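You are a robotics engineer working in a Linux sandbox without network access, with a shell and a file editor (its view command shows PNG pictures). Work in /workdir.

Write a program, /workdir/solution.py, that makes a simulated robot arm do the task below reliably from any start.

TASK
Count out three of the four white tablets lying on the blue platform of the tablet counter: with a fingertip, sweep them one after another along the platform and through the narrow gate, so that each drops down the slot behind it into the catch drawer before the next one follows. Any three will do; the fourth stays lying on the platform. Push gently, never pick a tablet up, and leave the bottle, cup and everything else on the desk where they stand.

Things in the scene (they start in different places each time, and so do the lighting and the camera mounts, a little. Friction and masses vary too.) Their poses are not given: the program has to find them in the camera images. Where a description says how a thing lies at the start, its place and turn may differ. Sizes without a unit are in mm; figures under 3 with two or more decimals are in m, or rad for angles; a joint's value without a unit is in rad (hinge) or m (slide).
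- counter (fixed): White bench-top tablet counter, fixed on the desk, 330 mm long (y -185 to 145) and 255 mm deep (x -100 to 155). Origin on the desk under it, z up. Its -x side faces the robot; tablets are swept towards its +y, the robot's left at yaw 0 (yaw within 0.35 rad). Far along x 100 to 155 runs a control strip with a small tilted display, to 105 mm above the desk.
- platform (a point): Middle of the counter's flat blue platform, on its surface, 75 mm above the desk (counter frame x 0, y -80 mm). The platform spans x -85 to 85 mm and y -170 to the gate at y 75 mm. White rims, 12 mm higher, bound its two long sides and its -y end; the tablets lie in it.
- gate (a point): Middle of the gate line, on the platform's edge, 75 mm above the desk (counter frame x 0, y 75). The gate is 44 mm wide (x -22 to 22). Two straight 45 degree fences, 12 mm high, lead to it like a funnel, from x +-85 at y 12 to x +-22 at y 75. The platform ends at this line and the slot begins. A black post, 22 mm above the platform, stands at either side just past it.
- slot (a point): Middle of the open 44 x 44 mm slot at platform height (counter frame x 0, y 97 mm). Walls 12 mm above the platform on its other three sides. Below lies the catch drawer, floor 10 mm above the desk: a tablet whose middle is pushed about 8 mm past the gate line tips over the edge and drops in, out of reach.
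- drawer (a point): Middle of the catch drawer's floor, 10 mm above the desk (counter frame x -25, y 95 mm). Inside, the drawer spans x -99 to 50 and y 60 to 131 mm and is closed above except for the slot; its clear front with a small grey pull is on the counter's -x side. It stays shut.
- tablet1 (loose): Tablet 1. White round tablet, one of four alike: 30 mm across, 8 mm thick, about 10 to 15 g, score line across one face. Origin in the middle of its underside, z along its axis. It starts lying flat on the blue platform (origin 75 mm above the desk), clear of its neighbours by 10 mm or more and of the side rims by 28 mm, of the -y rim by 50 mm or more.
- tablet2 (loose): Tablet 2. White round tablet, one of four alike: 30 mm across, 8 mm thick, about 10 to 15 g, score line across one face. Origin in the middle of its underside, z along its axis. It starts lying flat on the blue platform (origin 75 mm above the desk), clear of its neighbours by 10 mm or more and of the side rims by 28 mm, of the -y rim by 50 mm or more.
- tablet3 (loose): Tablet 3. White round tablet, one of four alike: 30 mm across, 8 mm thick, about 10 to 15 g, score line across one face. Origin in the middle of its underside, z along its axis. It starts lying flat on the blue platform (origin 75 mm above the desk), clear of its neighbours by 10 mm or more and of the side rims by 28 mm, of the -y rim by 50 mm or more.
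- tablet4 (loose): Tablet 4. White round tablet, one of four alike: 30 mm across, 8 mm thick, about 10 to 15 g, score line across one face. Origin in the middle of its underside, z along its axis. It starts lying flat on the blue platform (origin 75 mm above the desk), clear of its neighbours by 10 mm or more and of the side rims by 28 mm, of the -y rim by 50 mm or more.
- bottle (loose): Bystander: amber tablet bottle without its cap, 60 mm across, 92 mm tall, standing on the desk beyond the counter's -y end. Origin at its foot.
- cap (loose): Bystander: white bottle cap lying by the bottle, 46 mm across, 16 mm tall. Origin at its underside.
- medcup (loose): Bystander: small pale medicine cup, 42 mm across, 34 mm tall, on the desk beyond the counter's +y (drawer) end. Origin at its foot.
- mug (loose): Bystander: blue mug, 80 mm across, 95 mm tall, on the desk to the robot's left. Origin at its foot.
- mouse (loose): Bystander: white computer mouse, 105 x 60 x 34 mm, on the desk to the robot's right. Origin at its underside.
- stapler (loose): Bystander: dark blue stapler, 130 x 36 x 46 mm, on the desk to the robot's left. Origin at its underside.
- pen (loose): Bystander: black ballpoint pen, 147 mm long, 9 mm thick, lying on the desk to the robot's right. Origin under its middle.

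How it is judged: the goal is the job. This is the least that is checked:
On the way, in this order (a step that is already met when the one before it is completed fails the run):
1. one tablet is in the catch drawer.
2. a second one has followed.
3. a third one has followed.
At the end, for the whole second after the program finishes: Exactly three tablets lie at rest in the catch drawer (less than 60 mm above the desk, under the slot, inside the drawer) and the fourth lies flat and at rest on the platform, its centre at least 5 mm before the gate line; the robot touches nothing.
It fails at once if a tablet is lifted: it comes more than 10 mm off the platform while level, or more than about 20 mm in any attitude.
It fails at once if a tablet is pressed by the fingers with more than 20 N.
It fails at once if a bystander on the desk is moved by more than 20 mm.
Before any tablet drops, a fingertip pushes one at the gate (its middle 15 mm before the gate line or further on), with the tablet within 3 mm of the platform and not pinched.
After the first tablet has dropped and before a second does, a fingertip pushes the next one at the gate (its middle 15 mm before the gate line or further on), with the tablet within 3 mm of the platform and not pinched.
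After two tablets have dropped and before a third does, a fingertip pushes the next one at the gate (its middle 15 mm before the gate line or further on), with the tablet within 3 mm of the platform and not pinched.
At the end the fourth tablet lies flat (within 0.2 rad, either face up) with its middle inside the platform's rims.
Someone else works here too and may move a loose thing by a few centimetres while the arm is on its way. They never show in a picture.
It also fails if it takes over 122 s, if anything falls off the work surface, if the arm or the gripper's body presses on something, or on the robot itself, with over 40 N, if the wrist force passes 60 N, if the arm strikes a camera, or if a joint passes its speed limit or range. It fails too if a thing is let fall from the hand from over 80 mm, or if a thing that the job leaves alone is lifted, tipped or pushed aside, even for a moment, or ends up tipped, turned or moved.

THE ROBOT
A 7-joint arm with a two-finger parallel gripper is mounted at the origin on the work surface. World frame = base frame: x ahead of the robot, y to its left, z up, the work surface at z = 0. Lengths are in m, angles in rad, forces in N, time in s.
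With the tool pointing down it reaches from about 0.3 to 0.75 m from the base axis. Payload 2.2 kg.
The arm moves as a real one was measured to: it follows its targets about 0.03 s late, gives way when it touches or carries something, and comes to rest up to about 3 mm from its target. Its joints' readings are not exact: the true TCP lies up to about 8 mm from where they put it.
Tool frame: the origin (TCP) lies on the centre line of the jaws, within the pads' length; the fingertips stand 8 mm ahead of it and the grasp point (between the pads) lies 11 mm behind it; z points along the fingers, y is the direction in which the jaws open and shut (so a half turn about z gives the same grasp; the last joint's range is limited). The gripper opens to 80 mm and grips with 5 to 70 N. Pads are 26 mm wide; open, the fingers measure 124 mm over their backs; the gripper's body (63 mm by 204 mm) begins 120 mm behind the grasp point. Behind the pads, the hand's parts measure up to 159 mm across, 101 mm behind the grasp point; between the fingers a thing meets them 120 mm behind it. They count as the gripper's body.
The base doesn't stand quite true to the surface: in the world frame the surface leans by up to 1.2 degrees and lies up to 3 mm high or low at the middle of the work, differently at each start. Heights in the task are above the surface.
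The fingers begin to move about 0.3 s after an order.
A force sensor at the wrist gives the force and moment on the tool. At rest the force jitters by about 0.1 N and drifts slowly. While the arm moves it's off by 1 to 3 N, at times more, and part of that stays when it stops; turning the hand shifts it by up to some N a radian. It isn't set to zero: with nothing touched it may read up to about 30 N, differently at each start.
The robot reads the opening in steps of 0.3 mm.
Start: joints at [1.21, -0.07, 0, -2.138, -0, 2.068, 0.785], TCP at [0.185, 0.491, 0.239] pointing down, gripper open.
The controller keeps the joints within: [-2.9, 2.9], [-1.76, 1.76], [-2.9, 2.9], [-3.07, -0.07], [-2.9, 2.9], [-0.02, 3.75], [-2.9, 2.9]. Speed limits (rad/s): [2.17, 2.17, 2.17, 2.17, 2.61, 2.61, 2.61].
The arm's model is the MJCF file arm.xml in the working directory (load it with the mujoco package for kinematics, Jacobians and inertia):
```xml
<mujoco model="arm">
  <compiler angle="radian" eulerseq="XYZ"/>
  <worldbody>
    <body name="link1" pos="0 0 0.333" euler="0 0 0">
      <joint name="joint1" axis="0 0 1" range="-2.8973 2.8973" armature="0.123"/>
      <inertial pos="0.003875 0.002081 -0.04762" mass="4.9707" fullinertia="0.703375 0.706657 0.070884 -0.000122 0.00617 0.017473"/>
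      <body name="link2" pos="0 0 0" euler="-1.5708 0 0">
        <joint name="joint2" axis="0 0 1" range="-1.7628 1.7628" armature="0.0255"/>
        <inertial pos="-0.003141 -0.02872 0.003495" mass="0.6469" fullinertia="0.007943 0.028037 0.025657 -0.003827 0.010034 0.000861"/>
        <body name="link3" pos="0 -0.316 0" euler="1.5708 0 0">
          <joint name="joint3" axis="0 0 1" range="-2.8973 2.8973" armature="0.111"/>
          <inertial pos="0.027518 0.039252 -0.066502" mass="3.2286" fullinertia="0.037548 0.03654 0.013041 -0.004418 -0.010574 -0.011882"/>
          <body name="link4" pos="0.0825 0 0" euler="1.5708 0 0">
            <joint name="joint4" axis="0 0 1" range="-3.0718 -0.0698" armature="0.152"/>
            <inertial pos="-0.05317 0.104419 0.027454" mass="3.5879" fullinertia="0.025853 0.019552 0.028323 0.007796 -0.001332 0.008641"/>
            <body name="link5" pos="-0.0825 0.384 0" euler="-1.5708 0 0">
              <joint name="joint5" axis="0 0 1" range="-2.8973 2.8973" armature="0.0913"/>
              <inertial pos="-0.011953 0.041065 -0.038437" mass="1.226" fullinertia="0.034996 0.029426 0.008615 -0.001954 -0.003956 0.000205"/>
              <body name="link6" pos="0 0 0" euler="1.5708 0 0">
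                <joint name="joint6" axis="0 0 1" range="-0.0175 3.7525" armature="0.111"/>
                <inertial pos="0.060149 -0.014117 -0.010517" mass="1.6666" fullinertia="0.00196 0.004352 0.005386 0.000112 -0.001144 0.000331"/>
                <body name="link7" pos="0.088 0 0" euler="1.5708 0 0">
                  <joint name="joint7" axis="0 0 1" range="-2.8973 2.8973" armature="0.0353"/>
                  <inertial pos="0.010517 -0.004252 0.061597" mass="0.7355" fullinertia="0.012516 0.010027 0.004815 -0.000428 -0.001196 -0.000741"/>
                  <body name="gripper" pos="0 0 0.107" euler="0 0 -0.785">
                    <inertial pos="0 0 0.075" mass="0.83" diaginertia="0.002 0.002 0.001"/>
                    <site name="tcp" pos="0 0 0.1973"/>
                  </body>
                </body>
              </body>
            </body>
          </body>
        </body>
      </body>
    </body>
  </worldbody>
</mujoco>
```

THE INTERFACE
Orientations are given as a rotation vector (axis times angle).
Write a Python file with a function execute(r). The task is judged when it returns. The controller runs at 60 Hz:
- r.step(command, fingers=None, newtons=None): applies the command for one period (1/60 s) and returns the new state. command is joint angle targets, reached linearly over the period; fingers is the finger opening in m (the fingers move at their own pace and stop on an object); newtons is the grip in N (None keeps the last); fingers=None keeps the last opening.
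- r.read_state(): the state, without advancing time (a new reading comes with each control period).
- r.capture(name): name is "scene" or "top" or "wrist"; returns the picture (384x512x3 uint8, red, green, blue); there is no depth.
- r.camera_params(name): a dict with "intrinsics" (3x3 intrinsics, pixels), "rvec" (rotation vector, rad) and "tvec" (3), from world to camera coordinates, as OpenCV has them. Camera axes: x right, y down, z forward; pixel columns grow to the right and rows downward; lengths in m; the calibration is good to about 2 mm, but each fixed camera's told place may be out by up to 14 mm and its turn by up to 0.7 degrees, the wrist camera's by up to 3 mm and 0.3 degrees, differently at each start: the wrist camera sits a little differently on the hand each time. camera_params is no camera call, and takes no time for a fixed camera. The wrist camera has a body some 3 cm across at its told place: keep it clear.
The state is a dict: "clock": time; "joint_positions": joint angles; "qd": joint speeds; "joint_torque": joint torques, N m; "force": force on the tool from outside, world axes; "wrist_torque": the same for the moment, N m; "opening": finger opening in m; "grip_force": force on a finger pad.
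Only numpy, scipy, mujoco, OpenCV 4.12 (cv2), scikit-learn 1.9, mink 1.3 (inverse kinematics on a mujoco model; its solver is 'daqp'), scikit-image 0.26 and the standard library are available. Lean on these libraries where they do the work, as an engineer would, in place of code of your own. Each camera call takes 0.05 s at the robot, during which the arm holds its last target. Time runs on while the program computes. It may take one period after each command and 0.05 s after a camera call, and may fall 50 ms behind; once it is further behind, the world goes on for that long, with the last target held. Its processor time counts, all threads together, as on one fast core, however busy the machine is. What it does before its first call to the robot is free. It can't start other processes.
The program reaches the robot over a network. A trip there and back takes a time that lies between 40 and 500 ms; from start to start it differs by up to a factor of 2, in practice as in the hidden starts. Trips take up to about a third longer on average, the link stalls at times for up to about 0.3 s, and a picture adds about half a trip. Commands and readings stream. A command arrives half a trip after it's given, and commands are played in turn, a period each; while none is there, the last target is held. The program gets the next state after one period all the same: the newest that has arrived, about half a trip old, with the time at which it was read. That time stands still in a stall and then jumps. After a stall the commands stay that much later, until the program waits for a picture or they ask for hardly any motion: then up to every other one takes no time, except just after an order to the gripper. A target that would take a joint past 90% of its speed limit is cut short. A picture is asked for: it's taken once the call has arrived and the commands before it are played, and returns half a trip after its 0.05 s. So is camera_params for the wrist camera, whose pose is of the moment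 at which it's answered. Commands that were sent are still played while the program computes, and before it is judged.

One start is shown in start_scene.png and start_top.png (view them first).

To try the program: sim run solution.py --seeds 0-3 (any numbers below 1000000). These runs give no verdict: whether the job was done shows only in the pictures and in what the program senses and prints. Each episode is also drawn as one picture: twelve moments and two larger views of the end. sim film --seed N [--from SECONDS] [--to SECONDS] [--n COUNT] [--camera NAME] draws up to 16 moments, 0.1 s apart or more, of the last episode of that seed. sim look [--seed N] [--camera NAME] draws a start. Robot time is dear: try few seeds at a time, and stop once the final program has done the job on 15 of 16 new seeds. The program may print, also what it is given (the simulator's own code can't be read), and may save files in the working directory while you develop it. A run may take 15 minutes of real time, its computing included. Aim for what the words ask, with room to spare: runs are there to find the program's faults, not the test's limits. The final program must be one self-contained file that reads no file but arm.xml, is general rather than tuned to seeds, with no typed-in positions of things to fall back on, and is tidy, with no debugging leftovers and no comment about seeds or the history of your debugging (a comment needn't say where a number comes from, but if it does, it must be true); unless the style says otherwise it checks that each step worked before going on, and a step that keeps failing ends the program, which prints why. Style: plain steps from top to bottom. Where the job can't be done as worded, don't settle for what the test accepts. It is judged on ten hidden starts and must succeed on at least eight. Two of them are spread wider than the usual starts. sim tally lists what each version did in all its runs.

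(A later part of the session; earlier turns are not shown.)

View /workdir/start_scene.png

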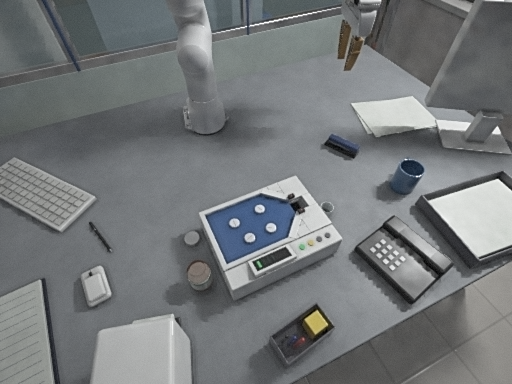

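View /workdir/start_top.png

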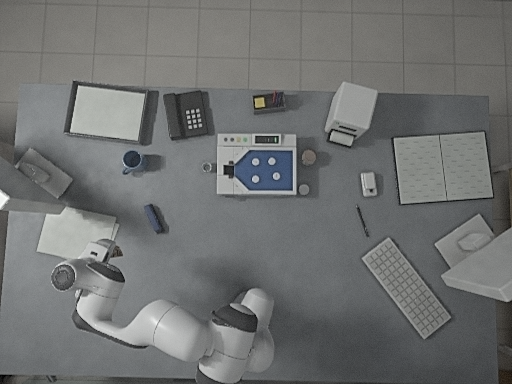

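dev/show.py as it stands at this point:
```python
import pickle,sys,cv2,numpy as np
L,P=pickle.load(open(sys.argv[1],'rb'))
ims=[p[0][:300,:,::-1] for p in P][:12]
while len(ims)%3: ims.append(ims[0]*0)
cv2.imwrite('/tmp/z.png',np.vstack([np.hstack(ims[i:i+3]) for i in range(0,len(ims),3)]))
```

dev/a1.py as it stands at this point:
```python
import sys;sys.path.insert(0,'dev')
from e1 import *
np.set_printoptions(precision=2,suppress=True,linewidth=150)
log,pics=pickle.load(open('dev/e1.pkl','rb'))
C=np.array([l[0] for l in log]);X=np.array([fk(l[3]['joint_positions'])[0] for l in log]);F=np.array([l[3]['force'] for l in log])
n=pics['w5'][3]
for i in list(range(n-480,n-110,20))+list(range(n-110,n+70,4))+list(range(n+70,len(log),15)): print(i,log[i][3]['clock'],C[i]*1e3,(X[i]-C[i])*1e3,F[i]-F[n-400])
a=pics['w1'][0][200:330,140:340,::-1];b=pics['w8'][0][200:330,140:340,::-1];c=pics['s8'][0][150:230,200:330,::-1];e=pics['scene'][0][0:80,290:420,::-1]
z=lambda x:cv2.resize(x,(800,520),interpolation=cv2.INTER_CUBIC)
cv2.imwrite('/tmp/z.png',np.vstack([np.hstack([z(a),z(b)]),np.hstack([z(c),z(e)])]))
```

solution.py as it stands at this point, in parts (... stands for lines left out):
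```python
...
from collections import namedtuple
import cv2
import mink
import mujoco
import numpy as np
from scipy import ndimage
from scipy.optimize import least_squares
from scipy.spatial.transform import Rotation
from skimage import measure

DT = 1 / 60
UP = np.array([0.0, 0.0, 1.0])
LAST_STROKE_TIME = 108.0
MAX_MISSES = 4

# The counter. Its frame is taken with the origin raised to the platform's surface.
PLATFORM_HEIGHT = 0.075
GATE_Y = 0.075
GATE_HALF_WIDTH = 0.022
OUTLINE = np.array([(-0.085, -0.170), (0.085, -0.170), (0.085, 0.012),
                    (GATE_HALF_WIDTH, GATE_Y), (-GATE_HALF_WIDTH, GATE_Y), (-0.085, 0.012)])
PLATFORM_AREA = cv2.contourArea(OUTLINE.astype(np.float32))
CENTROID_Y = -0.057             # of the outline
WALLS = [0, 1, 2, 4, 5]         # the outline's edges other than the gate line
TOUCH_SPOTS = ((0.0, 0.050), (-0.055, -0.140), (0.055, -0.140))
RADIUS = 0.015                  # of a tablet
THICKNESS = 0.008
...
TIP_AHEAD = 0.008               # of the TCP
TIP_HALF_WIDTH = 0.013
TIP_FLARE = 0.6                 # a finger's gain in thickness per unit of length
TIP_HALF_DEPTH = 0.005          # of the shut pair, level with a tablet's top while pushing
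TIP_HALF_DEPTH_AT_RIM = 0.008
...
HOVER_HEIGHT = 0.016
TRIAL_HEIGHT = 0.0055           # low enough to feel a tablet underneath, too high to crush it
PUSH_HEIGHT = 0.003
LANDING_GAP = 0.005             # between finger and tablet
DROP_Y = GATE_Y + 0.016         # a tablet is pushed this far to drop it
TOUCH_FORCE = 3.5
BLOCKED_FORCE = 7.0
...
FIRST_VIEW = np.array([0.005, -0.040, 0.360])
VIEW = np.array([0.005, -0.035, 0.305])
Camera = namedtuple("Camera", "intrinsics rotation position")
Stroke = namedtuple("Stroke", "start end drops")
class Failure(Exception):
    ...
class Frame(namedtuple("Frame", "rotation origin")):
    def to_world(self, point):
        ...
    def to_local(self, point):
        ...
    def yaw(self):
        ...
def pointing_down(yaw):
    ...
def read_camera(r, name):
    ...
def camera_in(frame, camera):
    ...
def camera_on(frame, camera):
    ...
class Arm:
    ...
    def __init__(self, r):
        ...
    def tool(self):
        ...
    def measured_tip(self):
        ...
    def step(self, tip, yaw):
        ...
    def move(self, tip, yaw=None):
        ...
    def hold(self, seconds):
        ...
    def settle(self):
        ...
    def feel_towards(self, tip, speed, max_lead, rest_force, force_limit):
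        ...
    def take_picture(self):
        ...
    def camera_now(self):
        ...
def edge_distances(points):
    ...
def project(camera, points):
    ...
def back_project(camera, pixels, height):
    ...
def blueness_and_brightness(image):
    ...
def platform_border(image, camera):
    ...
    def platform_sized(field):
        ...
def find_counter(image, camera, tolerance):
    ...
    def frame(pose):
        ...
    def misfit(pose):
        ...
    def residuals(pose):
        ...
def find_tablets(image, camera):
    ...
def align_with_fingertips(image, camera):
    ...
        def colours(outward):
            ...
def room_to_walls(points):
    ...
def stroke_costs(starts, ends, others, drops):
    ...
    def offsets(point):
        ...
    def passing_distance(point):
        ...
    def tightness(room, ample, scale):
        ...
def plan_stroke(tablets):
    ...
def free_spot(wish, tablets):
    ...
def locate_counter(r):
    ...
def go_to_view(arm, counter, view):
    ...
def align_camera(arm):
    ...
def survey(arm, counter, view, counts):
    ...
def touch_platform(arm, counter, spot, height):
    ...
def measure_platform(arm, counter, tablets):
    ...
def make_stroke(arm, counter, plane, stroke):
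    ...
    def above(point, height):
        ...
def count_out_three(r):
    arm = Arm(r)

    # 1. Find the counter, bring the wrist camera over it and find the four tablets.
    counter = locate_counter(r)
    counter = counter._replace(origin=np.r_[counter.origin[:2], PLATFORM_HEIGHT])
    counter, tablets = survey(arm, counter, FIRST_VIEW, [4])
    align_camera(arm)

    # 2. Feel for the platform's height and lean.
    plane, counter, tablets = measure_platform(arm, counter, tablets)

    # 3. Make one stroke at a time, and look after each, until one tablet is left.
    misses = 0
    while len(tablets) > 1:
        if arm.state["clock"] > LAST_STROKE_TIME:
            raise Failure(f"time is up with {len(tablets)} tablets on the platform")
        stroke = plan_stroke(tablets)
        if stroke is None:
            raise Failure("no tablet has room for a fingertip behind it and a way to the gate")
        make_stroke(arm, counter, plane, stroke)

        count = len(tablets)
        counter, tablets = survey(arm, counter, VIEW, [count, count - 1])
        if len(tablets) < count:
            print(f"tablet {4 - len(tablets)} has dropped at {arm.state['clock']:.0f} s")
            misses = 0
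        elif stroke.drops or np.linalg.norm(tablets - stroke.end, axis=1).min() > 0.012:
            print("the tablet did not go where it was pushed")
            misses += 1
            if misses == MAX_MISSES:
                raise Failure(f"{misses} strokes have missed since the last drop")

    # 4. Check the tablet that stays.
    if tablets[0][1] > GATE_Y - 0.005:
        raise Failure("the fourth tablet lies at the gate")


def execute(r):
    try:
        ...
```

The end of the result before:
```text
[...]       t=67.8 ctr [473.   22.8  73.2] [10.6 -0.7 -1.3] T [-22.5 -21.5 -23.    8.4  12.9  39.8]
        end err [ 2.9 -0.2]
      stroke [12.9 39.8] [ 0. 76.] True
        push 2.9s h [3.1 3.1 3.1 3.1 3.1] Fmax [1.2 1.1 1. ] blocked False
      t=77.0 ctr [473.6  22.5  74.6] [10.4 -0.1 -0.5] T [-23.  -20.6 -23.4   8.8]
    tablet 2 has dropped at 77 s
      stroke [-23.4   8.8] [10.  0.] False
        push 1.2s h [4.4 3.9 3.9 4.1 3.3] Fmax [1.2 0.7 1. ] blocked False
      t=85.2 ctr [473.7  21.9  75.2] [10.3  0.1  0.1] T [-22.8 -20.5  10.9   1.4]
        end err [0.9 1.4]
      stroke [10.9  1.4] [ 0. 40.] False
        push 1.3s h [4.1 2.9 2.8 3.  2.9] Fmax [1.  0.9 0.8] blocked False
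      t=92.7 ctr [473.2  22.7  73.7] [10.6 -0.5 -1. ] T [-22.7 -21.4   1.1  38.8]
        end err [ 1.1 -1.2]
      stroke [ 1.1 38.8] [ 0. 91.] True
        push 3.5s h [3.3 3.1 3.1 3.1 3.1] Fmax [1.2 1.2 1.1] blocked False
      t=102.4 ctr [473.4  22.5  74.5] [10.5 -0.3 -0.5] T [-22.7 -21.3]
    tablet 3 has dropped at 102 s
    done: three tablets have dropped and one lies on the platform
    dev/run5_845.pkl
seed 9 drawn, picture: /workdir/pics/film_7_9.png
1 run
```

```bash
cd /workdir; python dev/show.py dev/run5_845.pkl; cat > dev/t4.py <<'E'
import sys,glob,pickle,time;sys.path.insert(0,'.')
from solution import *
np.set_printoptions(precision=1,suppress=True,linewidth=170)
for f in ['dev/run0_881.pkl','dev/run1_845.pkl','dev/run3_864.pkl']:
    L,P=pickle.load(open(f,'rb'));im,cam,_,_=P[-1];cam=Camera(*cam);c=find_counter(im,cam,.002);lc=camera_in(c,cam)
    for ps,col in [([(0,.068)],210),([(.003,.075)],210),([(0,.081)],210),([(.07,-.02)],210),([(-.07,-.155)],210),([(-.04,.035)],210),([(0,0),(.03,0),(.015,.026)],210),([(0,0)],110)]:
        j=im.copy()
        for p in ps:
            a=np.linspace(0,6.28,40);pts=np.vstack([np.c_[p[0]+.015*np.cos(a),p[1]+.015*np.sin(a),0*a+z] for z in (0,.008)])
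            cv2.fillConvexPoly(j,cv2.convexHull((project(lc,pts)*16).astype(np.int32)),(col,col-6,col-10),cv2.LINE_AA,4)
        c2=find_counter(j,cam,.002);T=find_tablets(j,camera_in(c2,cam));print(ps,col,T.ravel()*1e3,(c2.origin-c.origin)*1e3)
E
python dev/t4.py
```

View /tmp/z.png

```text
[(0, 0.068)] 210 [ 41.  -88.7   0.1  66. ] [-0.1 -0.   0.1]
[(0.003, 0.075)] 210 [ 41.  -88.8   3.   72.8] [ 0. -0. -0.]
[(0, 0.081)] 210 [ 41.  -88.8   0.2  78.6] [-0. -0.  0.]
[(0.07, -0.02)] 210 [ 69.6 -20.1  41.1 -88.9] [-0.1  0.2 -0.2]
[(-0.07, -0.155)] 210 [ -69.1 -153.6   41.   -88.8] [ 0.  -0.1  0.1]
[(-0.04, 0.035)] 210 [-39.6  34.6  41.  -88.8] [ 0.1 -0.  -0.1]
[(0, 0), (0.03, 0), (0.015, 0.026)] 210 [ 15.1  25.2  29.7   0.1  -0.2   0.1  41.  -88.8] [-0.  0.  0.]
[(0, 0)] 110 [  0.    0.4  41.  -88.8] [ 0. -0.  0.]
[(0, 0.068)] 210 [ 26.8 -88.    0.3  66. ] [-0.  -0.1  0. ]
[(0.003, 0.075)] 210 [ 26.8 -88.    3.3  72.6] [-0.  -0.1  0.1]
[(0, 0.081)] 210 [ 26.8 -88.    0.3  78.6] [ 0. -0. -0.]
[(0.07, -0.02)] 210 [ 69.7 -20.2  26.9 -88.2] [-0.3  0.1 -0.4]
[(-0.07, -0.155)] 210 [ -69.3 -153.7   26.8  -87.9] [-0.  -0.3  0.3]
[(-0.04, 0.035)] 210 [-40.1  34.7  26.6 -88. ] [ 0.4 -0.  -0.3]
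[(0, 0), (0.03, 0), (0.015, 0.026)] 210 [ 29.1   1.2  15.   26.7   0.1   0.4  27.  -87.9] [-0.2 -0.2 -0.3]
[(0, 0)] 110 [  0.    0.4  26.8 -88.1] [-0. -0.  0.]
[(0, 0.068)] 210 [  21.4 -100.4   -0.1   66.1] [ 0.  -0.1  0. ]
[(0.003, 0.075)] 210 [  21.3 -100.5    2.9   72.9] [ 0.  -0.1  0. ]
[(0, 0.081)] 210 [  21.3 -100.5   -0.1   78.7] [ 0. -0. -0.]
[(0.07, -0.02)] 210 [  69.5  -19.9   21.3 -100.6] [-0.1  0.  -0. ]
[(-0.07, -0.155)] 210 [ -69.  -154.1   21.6 -100.8] [ 0.   0.4 -0.5]
[(-0.04, 0.035)] 210 [ -39.5   34.6   21.3 -100.5] [-0.  -0.   0.1]
[(0, 0), (0.03, 0), (0.015, 0.026)] 210 [   1.6    1.3   30.2    0.8   15.2   27.2   21.3 -100.6] [0. 0. 0.]
[(0, 0)] 110 [   0.     0.4   21.3 -100.6] [0. 0. 0.]
```

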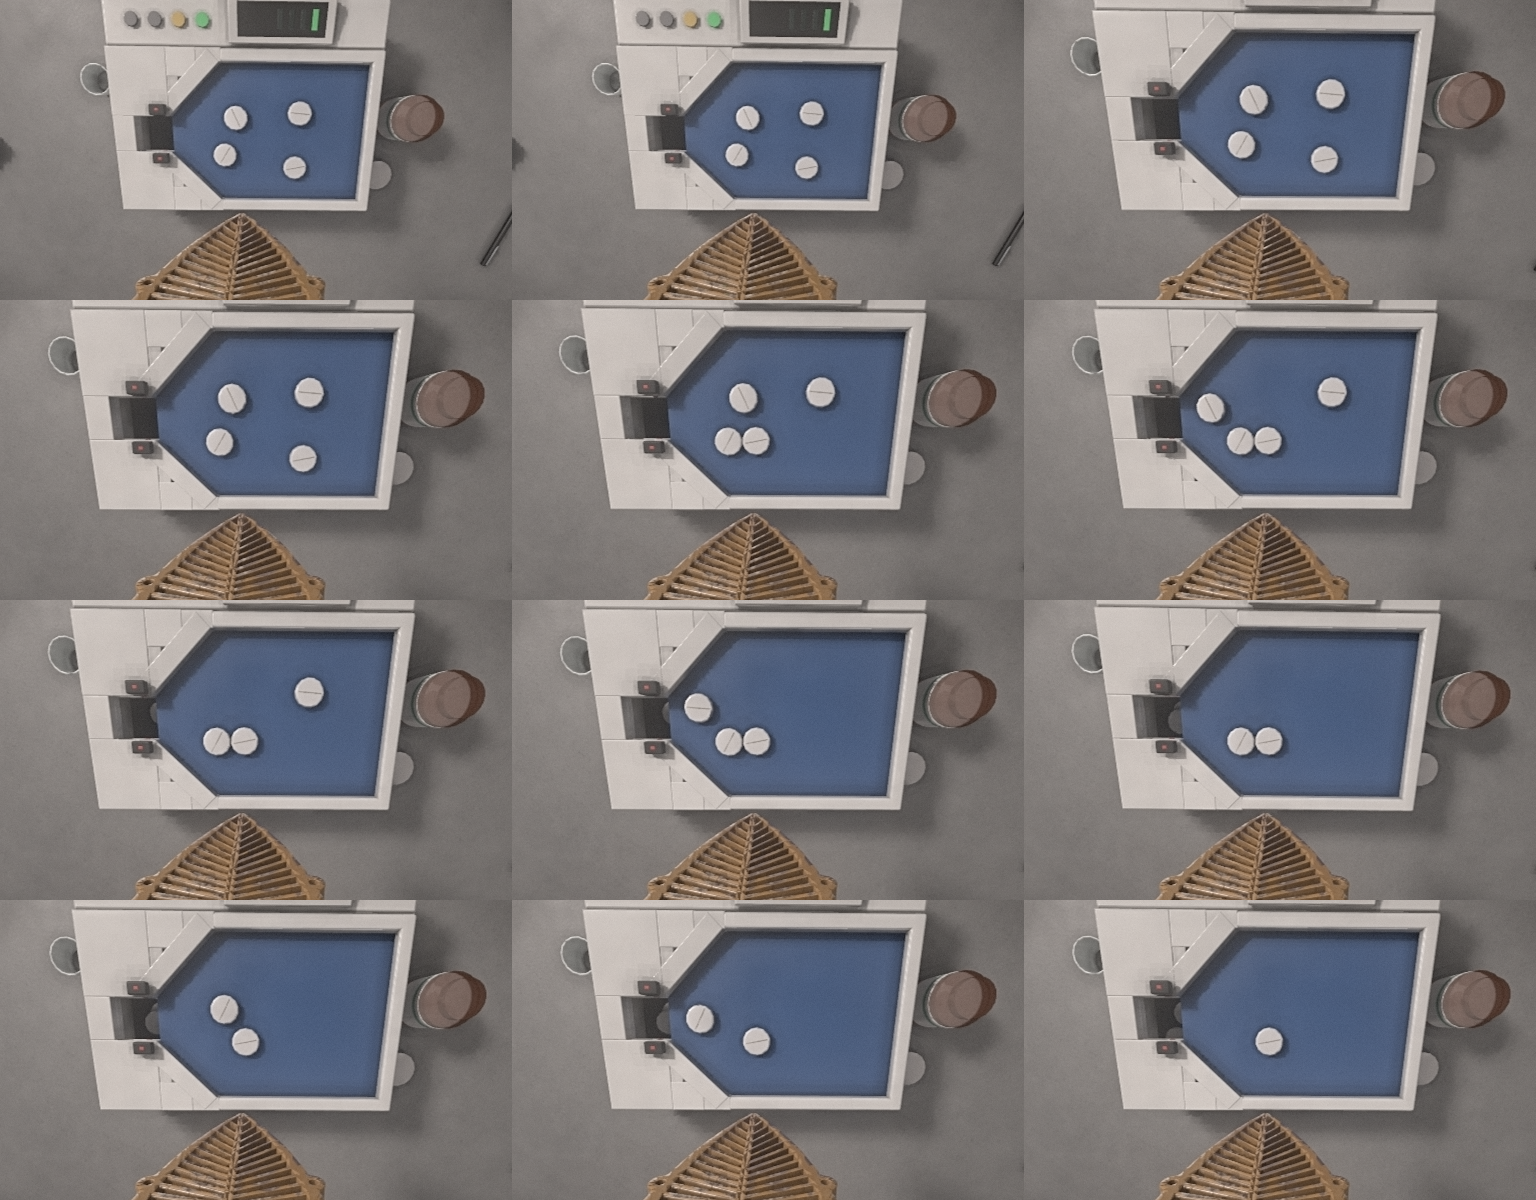

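```bash
cd /workdir; python - <<'E'
s=open('solution.py').read()
s=s.replace('''    # 4. Check the tablet that stays.
''','''    # 4. Check the tablet that stays, and let those in the drawer come to rest.
''').replace('''lies at the gate")
''','''lies at the gate")
    arm.hold(1.5)
''').replace("LAST_STROKE_TIME = 108.0","LAST_STROKE_TIME = 108.0        # no stroke is begun after this")
open('solution.py','w').write(s)
E
python - <<'E'
import sys,pickle;sys.path.insert(0,'/workdir')
import os;os.chdir('/workdir')
from solution import *
np.set_printoptions(precision=3,suppress=True)
log,pics=pickle.load(open('dev/e1.pkl','rb'))
class R:
    def camera_params(s,n): return pics[n][1]
for f,n in [(f'pics/look_{i}.png','top') for i in range(4,16)]+[('pics/look_2.png','scene'),('pics/look_3.png','scene'),('start_scene.png','scene')]:
    c=find_counter(cv2.imread(f)[...,::-1].copy(),read_camera(R(),n),.005);print(n,c and (c.origin,round(c.yaw,2)))
E
sim run solution.py --seeds 100-103
```

```text
top (array([ 0.559, -0.155,  0.053]), np.float64(0.04))
top (array([ 0.536, -0.061,  0.058]), np.float64(-0.3))
top (array([ 0.586, -0.021,  0.067]), np.float64(-0.13))
top (array([0.475, 0.051, 0.074]), np.float64(-0.08))
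top (array([ 0.535, -0.032,  0.081]), np.float64(-0.21))
top (array([0.499, 0.053, 0.076]), np.float64(0.19))
top (array([0.488, 0.023, 0.055]), np.float64(0.23))
top (array([0.585, 0.006, 0.066]), np.float64(-0.26))
top (array([ 0.506, -0.119,  0.057]), np.float64(-0.31))
top (array([0.57 , 0.019, 0.07 ]), np.float64(-0.22))
top (array([ 0.612, -0.04 ,  0.066]), np.float64(-0.14))
top (array([ 0.541, -0.038,  0.069]), np.float64(0.25))
scene (array([0.452, 0.086, 0.057]), np.float64(0.37))
scene (array([0.513, 0.037, 0.063]), np.float64(-0.28))
scene (array([ 0.581, -0.002,  0.073]), np.float64(0.03))
seed 100: ran (83.16 s, 0.62 s of it while the program computed)
  peaks (forces smoothed over 0.04 s; joint_speed as a share of its limit): {'wrist_N': 8.69, 'joint_speed': 0.67}
  printed:
    tablet 1 has dropped at 43 s
    tablet 2 has dropped at 61 s
    tablet 3 has dropped at 80 s
    done: three tablets have dropped and one lies on the platform
seed 101: ran (90.92 s, 0.67 s of it while the program computed)
  peaks (forces smoothed over 0.04 s; joint_speed as a share of its limit): {'wrist_N': 7.93, 'joint_speed': 0.55}
  printed:
    tablet 1 has dropped at 47 s
    tablet 2 has dropped at 66 s
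    tablet 3 has dropped at 88 s
    done: three tablets have dropped and one lies on the platform
seed 102: ran (75.06 s, 0.45 s of it while the program computed)
  peaks (forces smoothed over 0.04 s; joint_speed as a share of its limit): {'wrist_N': 10.62, 'joint_speed': 0.47}
  printed:
    tablet 1 has dropped at 38 s
    tablet 2 has dropped at 55 s
    tablet 3 has dropped at 72 s
    done: three tablets have dropped and one lies on the platform
seed 103: ran (81.09 s, 0.88 s of it while the program computed)
  peaks (forces smoothed over 0.04 s; joint_speed as a share of its limit): {'wrist_N': 6.56, 'joint_speed': 0.54}
  printed:
    tablet 1 has dropped at 42 s
    tablet 2 has dropped at 59 s
    tablet 3 has dropped at 78 s
    done: three tablets have dropped and one lies on the platform
seed 100 drawn, picture: /workdir/pics/film_11_100.png
seed 101 drawn, picture: /workdir/pics/film_11_101.png
seed 102 drawn, picture: /workdir/pics/film_11_102.png
seed 103 drawn, picture: /workdir/pics/film_11_103.png
4 run
```

```bash
cd /workdir; sim run solution.py --seeds 104-109; cat > dev/ends.py <<'E'
import cv2,glob,sys,numpy as np
rows=[]
for s in sys.argv[1:]:
    im=cv2.imread(glob.glob(f'pics/film_*_{s}.png')[-1])
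    a=cv2.resize(im[0:225,0:300][40:200,20:280],(390,240));b=cv2.resize(im[450:675,900:1200][40:200,20:280],(390,240));c=cv2.resize(im[675:975,0:600],(480,240))
    rows.append(np.hstack([a,b,c]))
cv2.imwrite('/tmp/z.png',np.vstack(rows))
E
python dev/ends.py 100 101 102 103 104; cp /tmp/z.png /tmp/z1.png;python dev/ends.py 105 106 107 108 109
```

View /tmp/z1.png

View /tmp/z.png

```text
seed 104: ran (77.03 s, 0.77 s of it while the program computed)
  peaks (forces smoothed over 0.04 s; joint_speed as a share of its limit): {'wrist_N': 7.25, 'joint_speed': 0.57}
  printed:
    tablet 1 has dropped at 40 s
    tablet 2 has dropped at 56 s
    tablet 3 has dropped at 74 s
    done: three tablets have dropped and one lies on the platform
seed 105: ran (85.53 s, 0.84 s of it while the program computed)
  peaks (forces smoothed over 0.04 s; joint_speed as a share of its limit): {'wrist_N': 7.4, 'joint_speed': 0.43}
  printed:
    tablet 1 has dropped at 45 s
    tablet 2 has dropped at 63 s
    tablet 3 has dropped at 82 s
    done: three tablets have dropped and one lies on the platform
seed 106: ran (87.98 s, 0.47 s of it while the program computed)
  peaks (forces smoothed over 0.04 s; joint_speed as a share of its limit): {'wrist_N': 6.89, 'joint_speed': 0.5}
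  printed:
    tablet 1 has dropped at 46 s
    tablet 2 has dropped at 65 s
    tablet 3 has dropped at 85 s
    done: three tablets have dropped and one lies on the platform
seed 107: ran (91.17 s, 0.76 s of it while the program computed)
  peaks (forces smoothed over 0.04 s; joint_speed as a share of its limit): {'wrist_N': 7.49, 'joint_speed': 0.5}
  printed:
    tablet 1 has dropped at 48 s
    tablet 2 has dropped at 67 s
    tablet 3 has dropped at 88 s
    done: three tablets have dropped and one lies on the platform
seed 108: ran (80.2 s, 0.51 s of it while the program computed)
  peaks (forces smoothed over 0.04 s; joint_speed as a share of its limit): {'wrist_N': 7.27, 'joint_speed': 0.55}
  printed:
    tablet 1 has dropped at 42 s
    tablet 2 has dropped at 59 s
    tablet 3 has dropped at 77 s
    done: three tablets have dropped and one lies on the platform
seed 109: ran (91.39 s, 0.67 s of it while the program computed)
  peaks (forces smoothed over 0.04 s; joint_speed as a share of its limit): {'wrist_N': 6.52, 'joint_speed': 0.47}
  printed:
    tablet 1 has dropped at 48 s
    tablet 2 has dropped at 67 s
    tablet 3 has dropped at 88 s
    done: three tablets have dropped and one lies on the platform
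seed 104 drawn, picture: /workdir/pics/film_17_104.png
seed 105 drawn, picture: /workdir/pics/film_17_105.png
seed 106 drawn, picture: /workdir/pics/film_17_106.png
seed 107 drawn, picture: /workdir/pics/film_17_107.png
seed 108 drawn, picture: /workdir/pics/film_17_108.png
seed 109 drawn, picture: /workdir/pics/film_17_109.png
6 run
```

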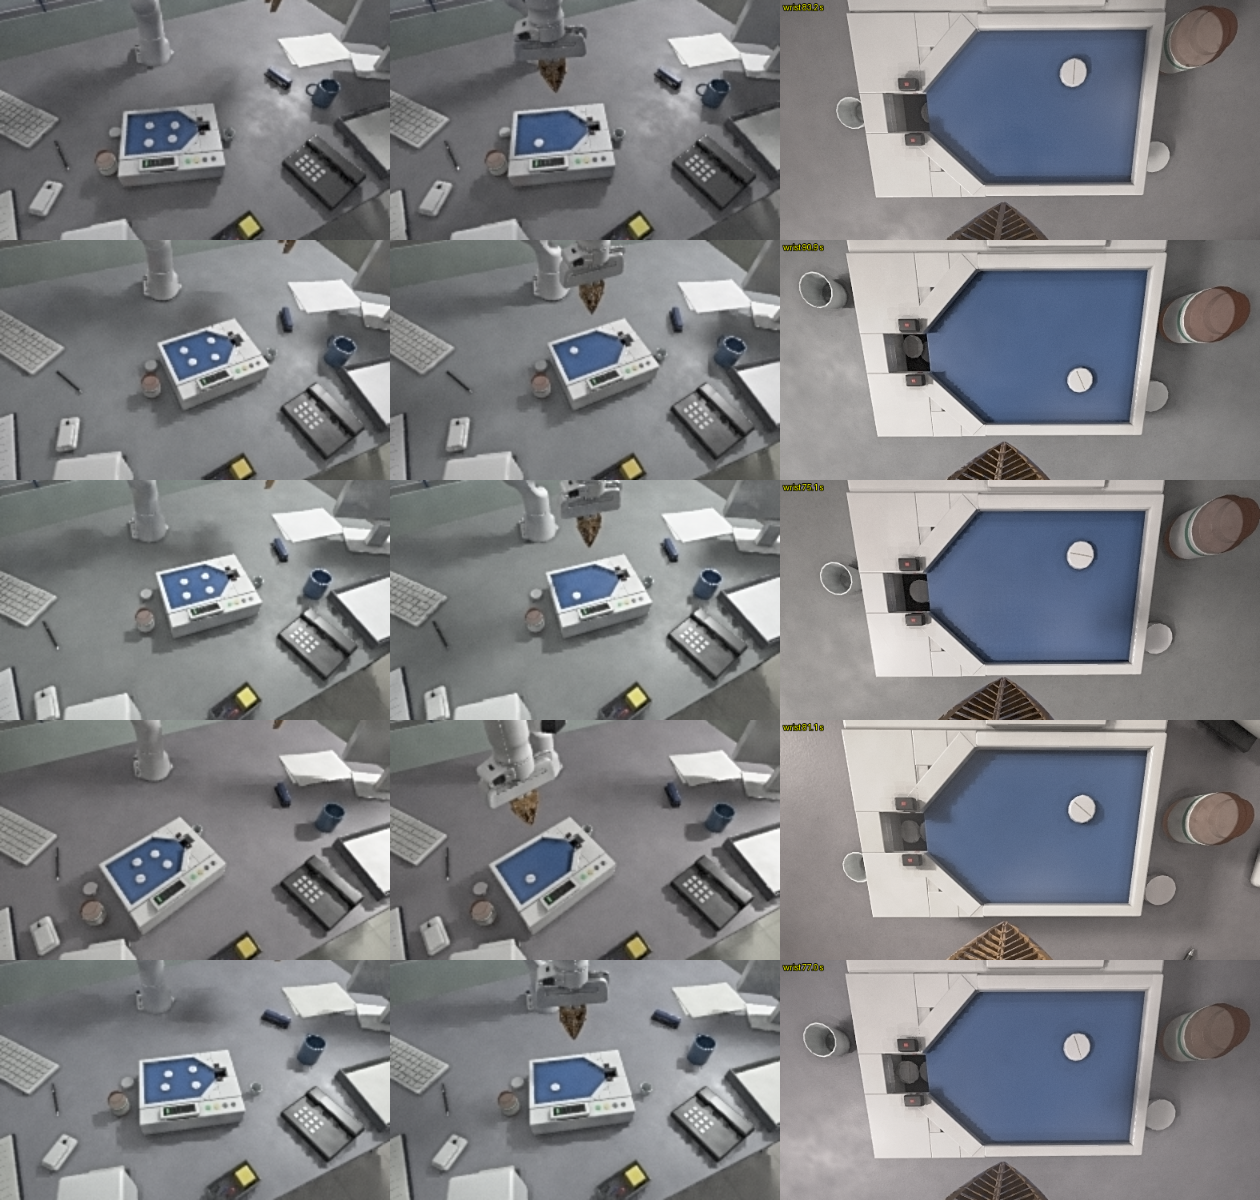

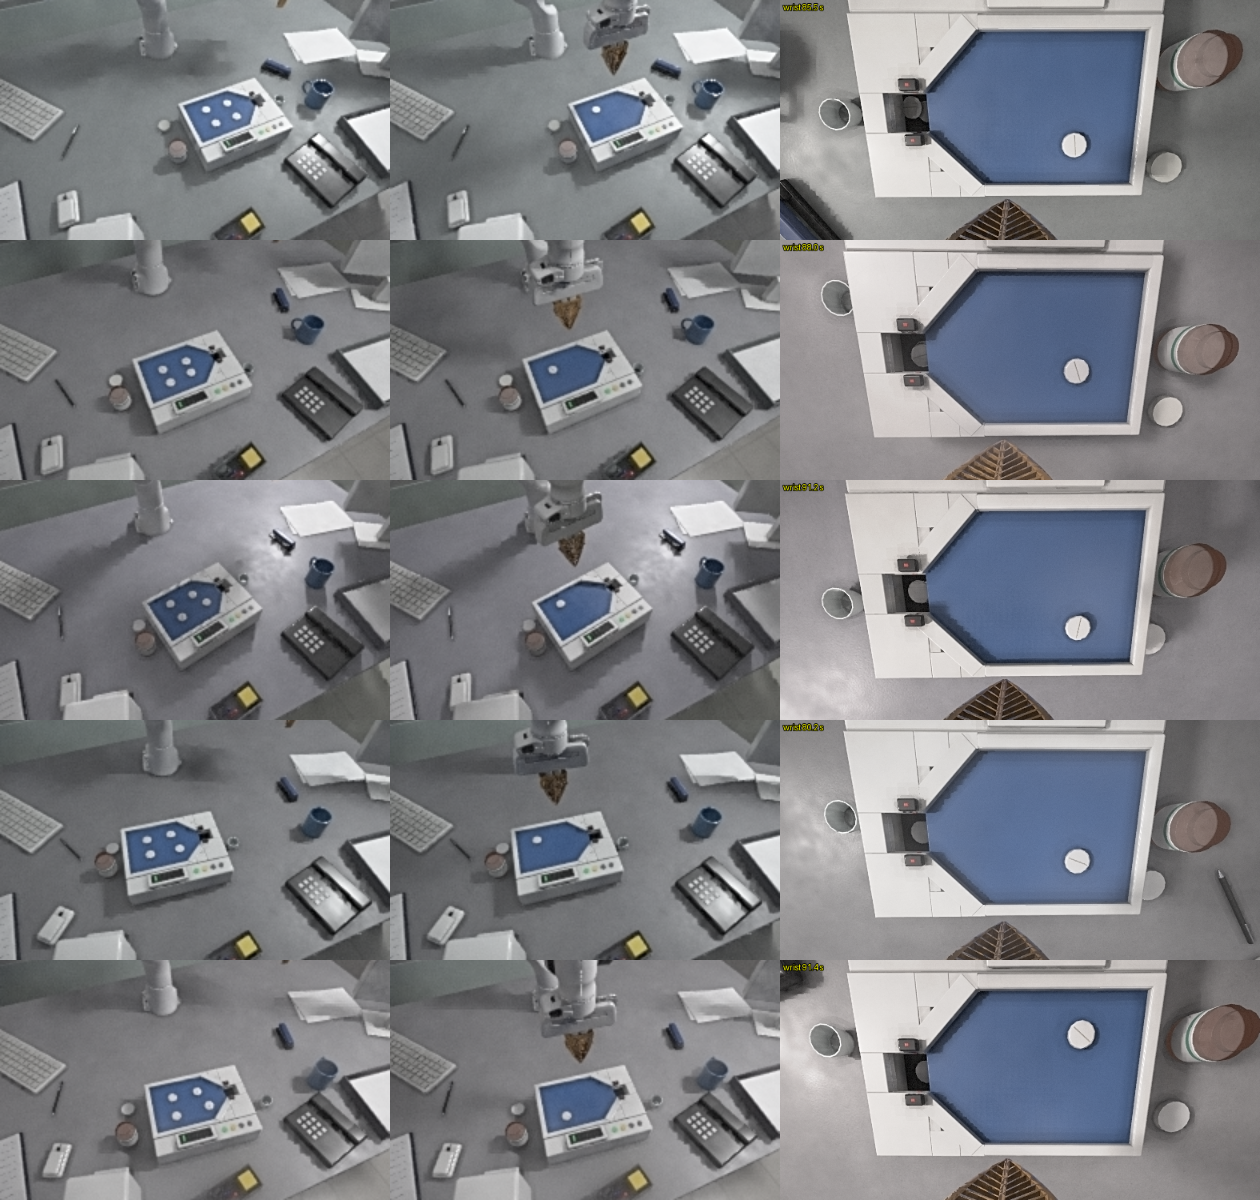

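```bash
cd /workdir; sim run solution.py --seeds 110-115; python dev/ends.py 110 111 112 113 114 115; sim tally; sed -n 18,58p solution.py; tail -48 solution.py
```

View /tmp/z.png

```text
seed 110: ran (89.38 s, 0.66 s of it while the program computed)
  peaks (forces smoothed over 0.04 s; joint_speed as a share of its limit): {'wrist_N': 7.26, 'joint_speed': 0.55}
  printed:
    tablet 1 has dropped at 47 s
    tablet 2 has dropped at 65 s
    tablet 3 has dropped at 86 s
    done: three tablets have dropped and one lies on the platform
seed 111: ran (79.48 s, 0.71 s of it while the program computed)
  peaks (forces smoothed over 0.04 s; joint_speed as a share of its limit): {'wrist_N': 7.39, 'joint_speed': 0.54}
  printed:
    tablet 1 has dropped at 42 s
    tablet 2 has dropped at 58 s
    tablet 3 has dropped at 76 s
    done: three tablets have dropped and one lies on the platform
seed 112: ran (83.98 s, 0.62 s of it while the program computed)
  peaks (forces smoothed over 0.04 s; joint_speed as a share of its limit): {'wrist_N': 7.87, 'joint_speed': 0.49}
  printed:
    tablet 1 has dropped at 44 s
    tablet 2 has dropped at 61 s
    tablet 3 has dropped at 81 s
    done: three tablets have dropped and one lies on the platform
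seed 113: ran (80.33 s, 0.73 s of it while the program computed)
  peaks (forces smoothed over 0.04 s; joint_speed as a share of its limit): {'wrist_N': 6.83, 'joint_speed': 0.67}
  printed:
    tablet 1 has dropped at 42 s
    tablet 2 has dropped at 59 s
    tablet 3 has dropped at 77 s
    done: three tablets have dropped and one lies on the platform
seed 114: ran (81.83 s, 0.63 s of it while the program computed)
  peaks (forces smoothed over 0.04 s; joint_speed as a share of its limit): {'wrist_N': 6.77, 'joint_speed': 0.58}
  printed:
    tablet 1 has dropped at 42 s
    tablet 2 has dropped at 60 s
    tablet 3 has dropped at 79 s
    done: three tablets have dropped and one lies on the platform
seed 115: ran (77.88 s, 0.68 s of it while the program computed)
  peaks (forces smoothed over 0.04 s; joint_speed as a share of its limit): {'wrist_N': 7.0, 'joint_speed': 0.49}
  printed:
    tablet 1 has dropped at 41 s
    tablet 2 has dropped at 57 s
    tablet 3 has dropped at 75 s
    done: three tablets have dropped and one lies on the platform
seed 110 drawn, picture: /workdir/pics/film_23_110.png
seed 111 drawn, picture: /workdir/pics/film_23_111.png
seed 112 drawn, picture: /workdir/pics/film_23_112.png
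seed 113 drawn, picture: /workdir/pics/film_23_113.png
seed 114 drawn, picture: /workdir/pics/film_23_114.png
seed 115 drawn, picture: /workdir/pics/film_23_115.png
6 run
version 1, dev/e1.py: 1 runs, on seeds 2; peak wrist force 8 N, highest fall 0 mm, largest shift of a thing to be left alone 0 mm
version 2, dev/dbg.py: 5 runs, on seeds 2,6,9-10,13; peak wrist force 8 N, highest fall 42 mm, largest shift of a thing to be left alone 0 mm
version 3, dev/dbg2.py: 1 runs, on seeds 9; peak wrist force 10 N, highest fall 31 mm, largest shift of a thing to be left alone 0 mm
version 4, solution.py as it stands: 16 runs, on seeds 100-115; peak wrist force 11 N, highest fall 42 mm, largest shift of a thing to be left alone 0 mm
from skimage import measure

DT = 1 / 60
UP = np.array([0.0, 0.0, 1.0])
LAST_STROKE_TIME = 108.0        # no stroke is begun after this
MAX_MISSES = 4

# The counter. Its frame is taken with the origin raised to the platform's surface.
PLATFORM_HEIGHT = 0.075
GATE_Y = 0.075
GATE_HALF_WIDTH = 0.022
OUTLINE = np.array([(-0.085, -0.170), (0.085, -0.170), (0.085, 0.012),
                    (GATE_HALF_WIDTH, GATE_Y), (-GATE_HALF_WIDTH, GATE_Y), (-0.085, 0.012)])
PLATFORM_AREA = cv2.contourArea(OUTLINE.astype(np.float32))
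CENTROID_Y = -0.057             # of the outline
WALLS = [0, 1, 2, 4, 5]         # the outline's edges other than the gate line
TOUCH_SPOTS = ((0.0, 0.050), (-0.055, -0.140), (0.055, -0.140))
RADIUS = 0.015                  # of a tablet
THICKNESS = 0.008

# The fingers.
TIP_AHEAD = 0.008               # of the TCP
TIP_HALF_WIDTH = 0.013
TIP_FLARE = 0.6                 # a finger's gain in thickness per unit of length
TIP_HALF_DEPTH = 0.005          # of the shut pair, level with a tablet's top while pushing
TIP_HALF_DEPTH_AT_RIM = 0.008

# A stroke. Heights are those of the fingertips above the platform.
HOVER_HEIGHT = 0.016
TRIAL_HEIGHT = 0.0055           # low enough to feel a tablet underneath, too high to crush it
PUSH_HEIGHT = 0.003
LANDING_GAP = 0.005             # between finger and tablet
DROP_Y = GATE_Y + 0.016         # a tablet is pushed this far to drop it
TOUCH_FORCE = 3.5
BLOCKED_FORCE = 7.0

# Wrist camera positions for viewing the whole platform, in the counter's frame.
FIRST_VIEW = np.array([0.005, -0.040, 0.360])
VIEW = np.array([0.005, -0.035, 0.305])

Camera = namedtuple("Camera", "intrinsics rotation position")
    arm.move(arm.tip + 0.006 * back + 0.025 * UP)


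def count_out_three(r):
    arm = Arm(r)

    # 1. Find the counter, bring the wrist camera over it and find the four tablets.
    counter = locate_counter(r)
    counter = counter._replace(origin=np.r_[counter.origin[:2], PLATFORM_HEIGHT])
    counter, tablets = survey(arm, counter, FIRST_VIEW, [4])
    align_camera(arm)

    # 2. Feel for the platform's height and lean.
    plane, counter, tablets = measure_platform(arm, counter, tablets)

    # 3. Make one stroke at a time, and look after each, until one tablet is left.
    misses = 0
    while len(tablets) > 1:
        if arm.state["clock"] > LAST_STROKE_TIME:
            raise Failure(f"time is up with {len(tablets)} tablets on the platform")
        stroke = plan_stroke(tablets)
        if stroke is None:
            raise Failure("no tablet has room for a fingertip behind it and a way to the gate")
        make_stroke(arm, counter, plane, stroke)

        count = len(tablets)
        counter, tablets = survey(arm, counter, VIEW, [count, count - 1])
        if len(tablets) < count:
            print(f"tablet {4 - len(tablets)} has dropped at {arm.state['clock']:.0f} s")
            misses = 0
        elif stroke.drops or np.linalg.norm(tablets - stroke.end, axis=1).min() > 0.012:
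            print("the tablet did not go where it was pushed")
            misses += 1
            if misses == MAX_MISSES:
                raise Failure(f"{misses} strokes have missed since the last drop")

    # 4. Check the tablet that stays, and let those in the drawer come to rest.
    if tablets[0][1] > GATE_Y - 0.005:
        raise Failure("the fourth tablet lies at the gate")
    arm.hold(1.5)


def execute(r):
    try:
        count_out_three(r)
        print("done: three tablets have dropped and one lies on the platform")
    except Failure as failure:
        print(f"stopped: {failure}")
```

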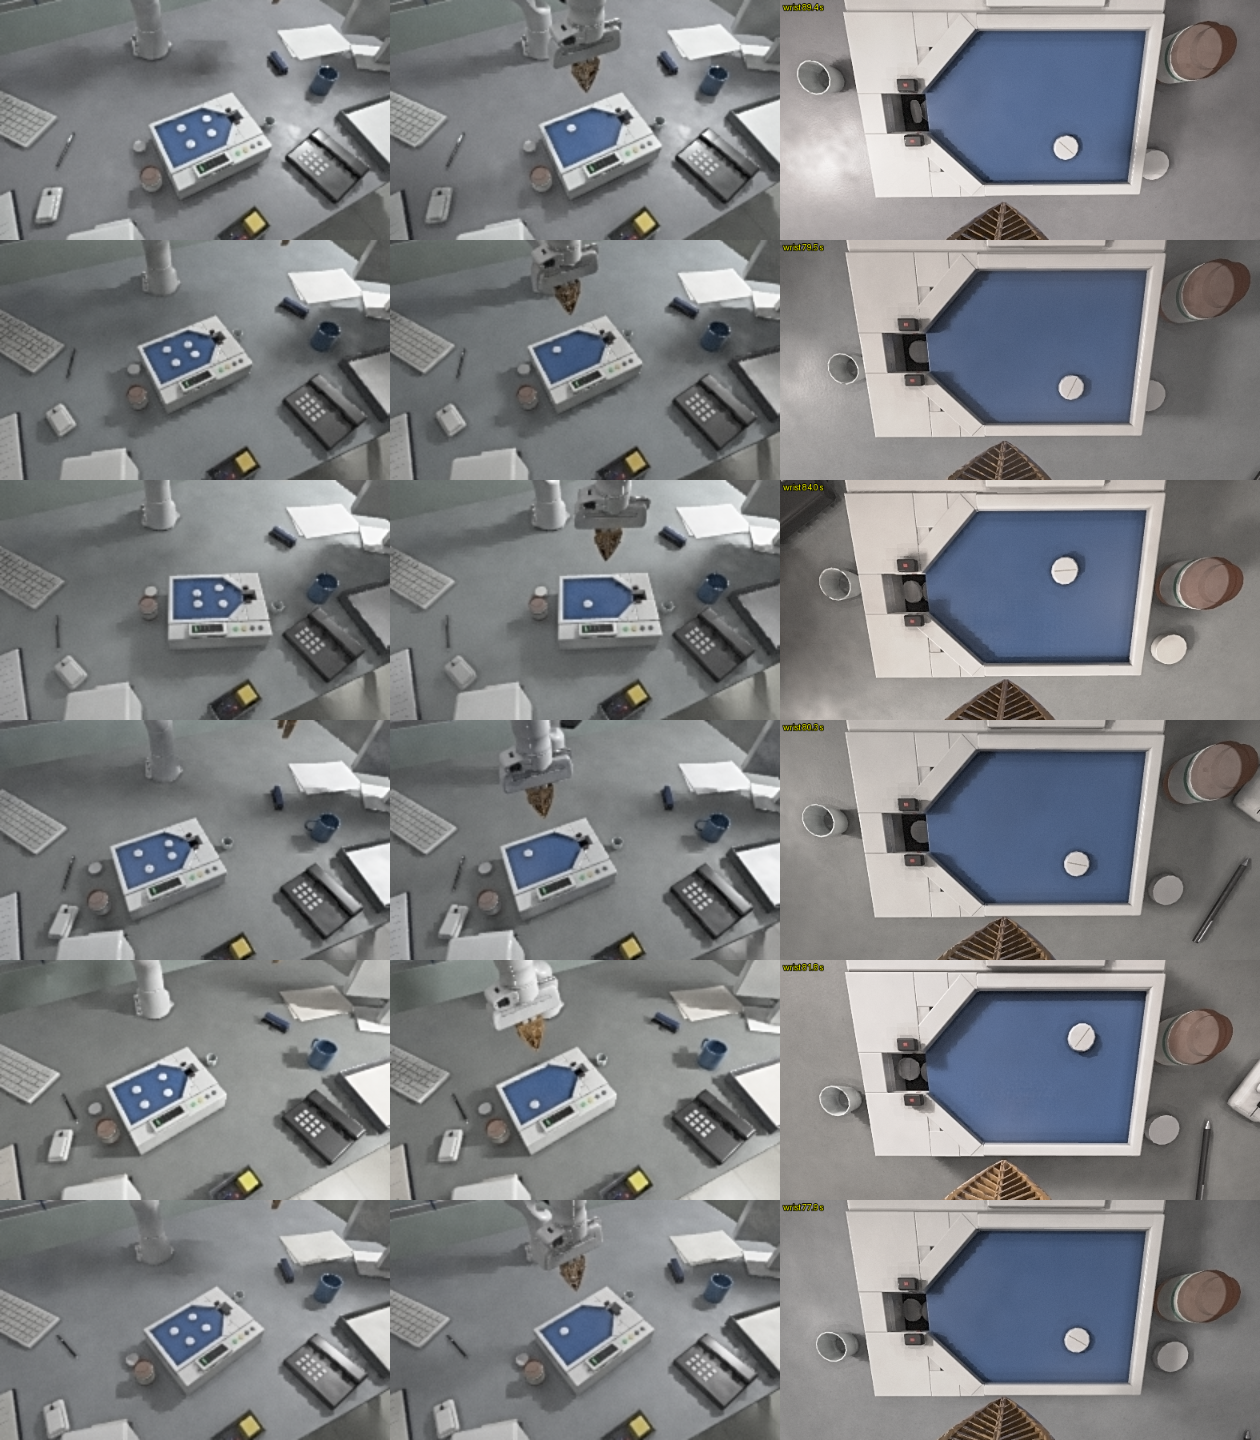

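```bash
cd /workdir; cp solution.py /tmp/tested.py; sed -i 's/^CENTROID_Y = -0.057 .*/CENTROID_Y = -0.057             # roughly the outline'"'"'s; only a starting value for the fit/' solution.py; diff /tmp/tested.py solution.py; python -c "
import ast;print('same code:',ast.dump(ast.parse(open('/tmp/tested.py').read()))==ast.dump(ast.parse(open('solution.py').read())))"
```

```text
32c32
< CENTROID_Y = -0.057             # of the outline
---
> CENTROID_Y = -0.057             # roughly the outline's; only a starting value for the fit
same code: True
```

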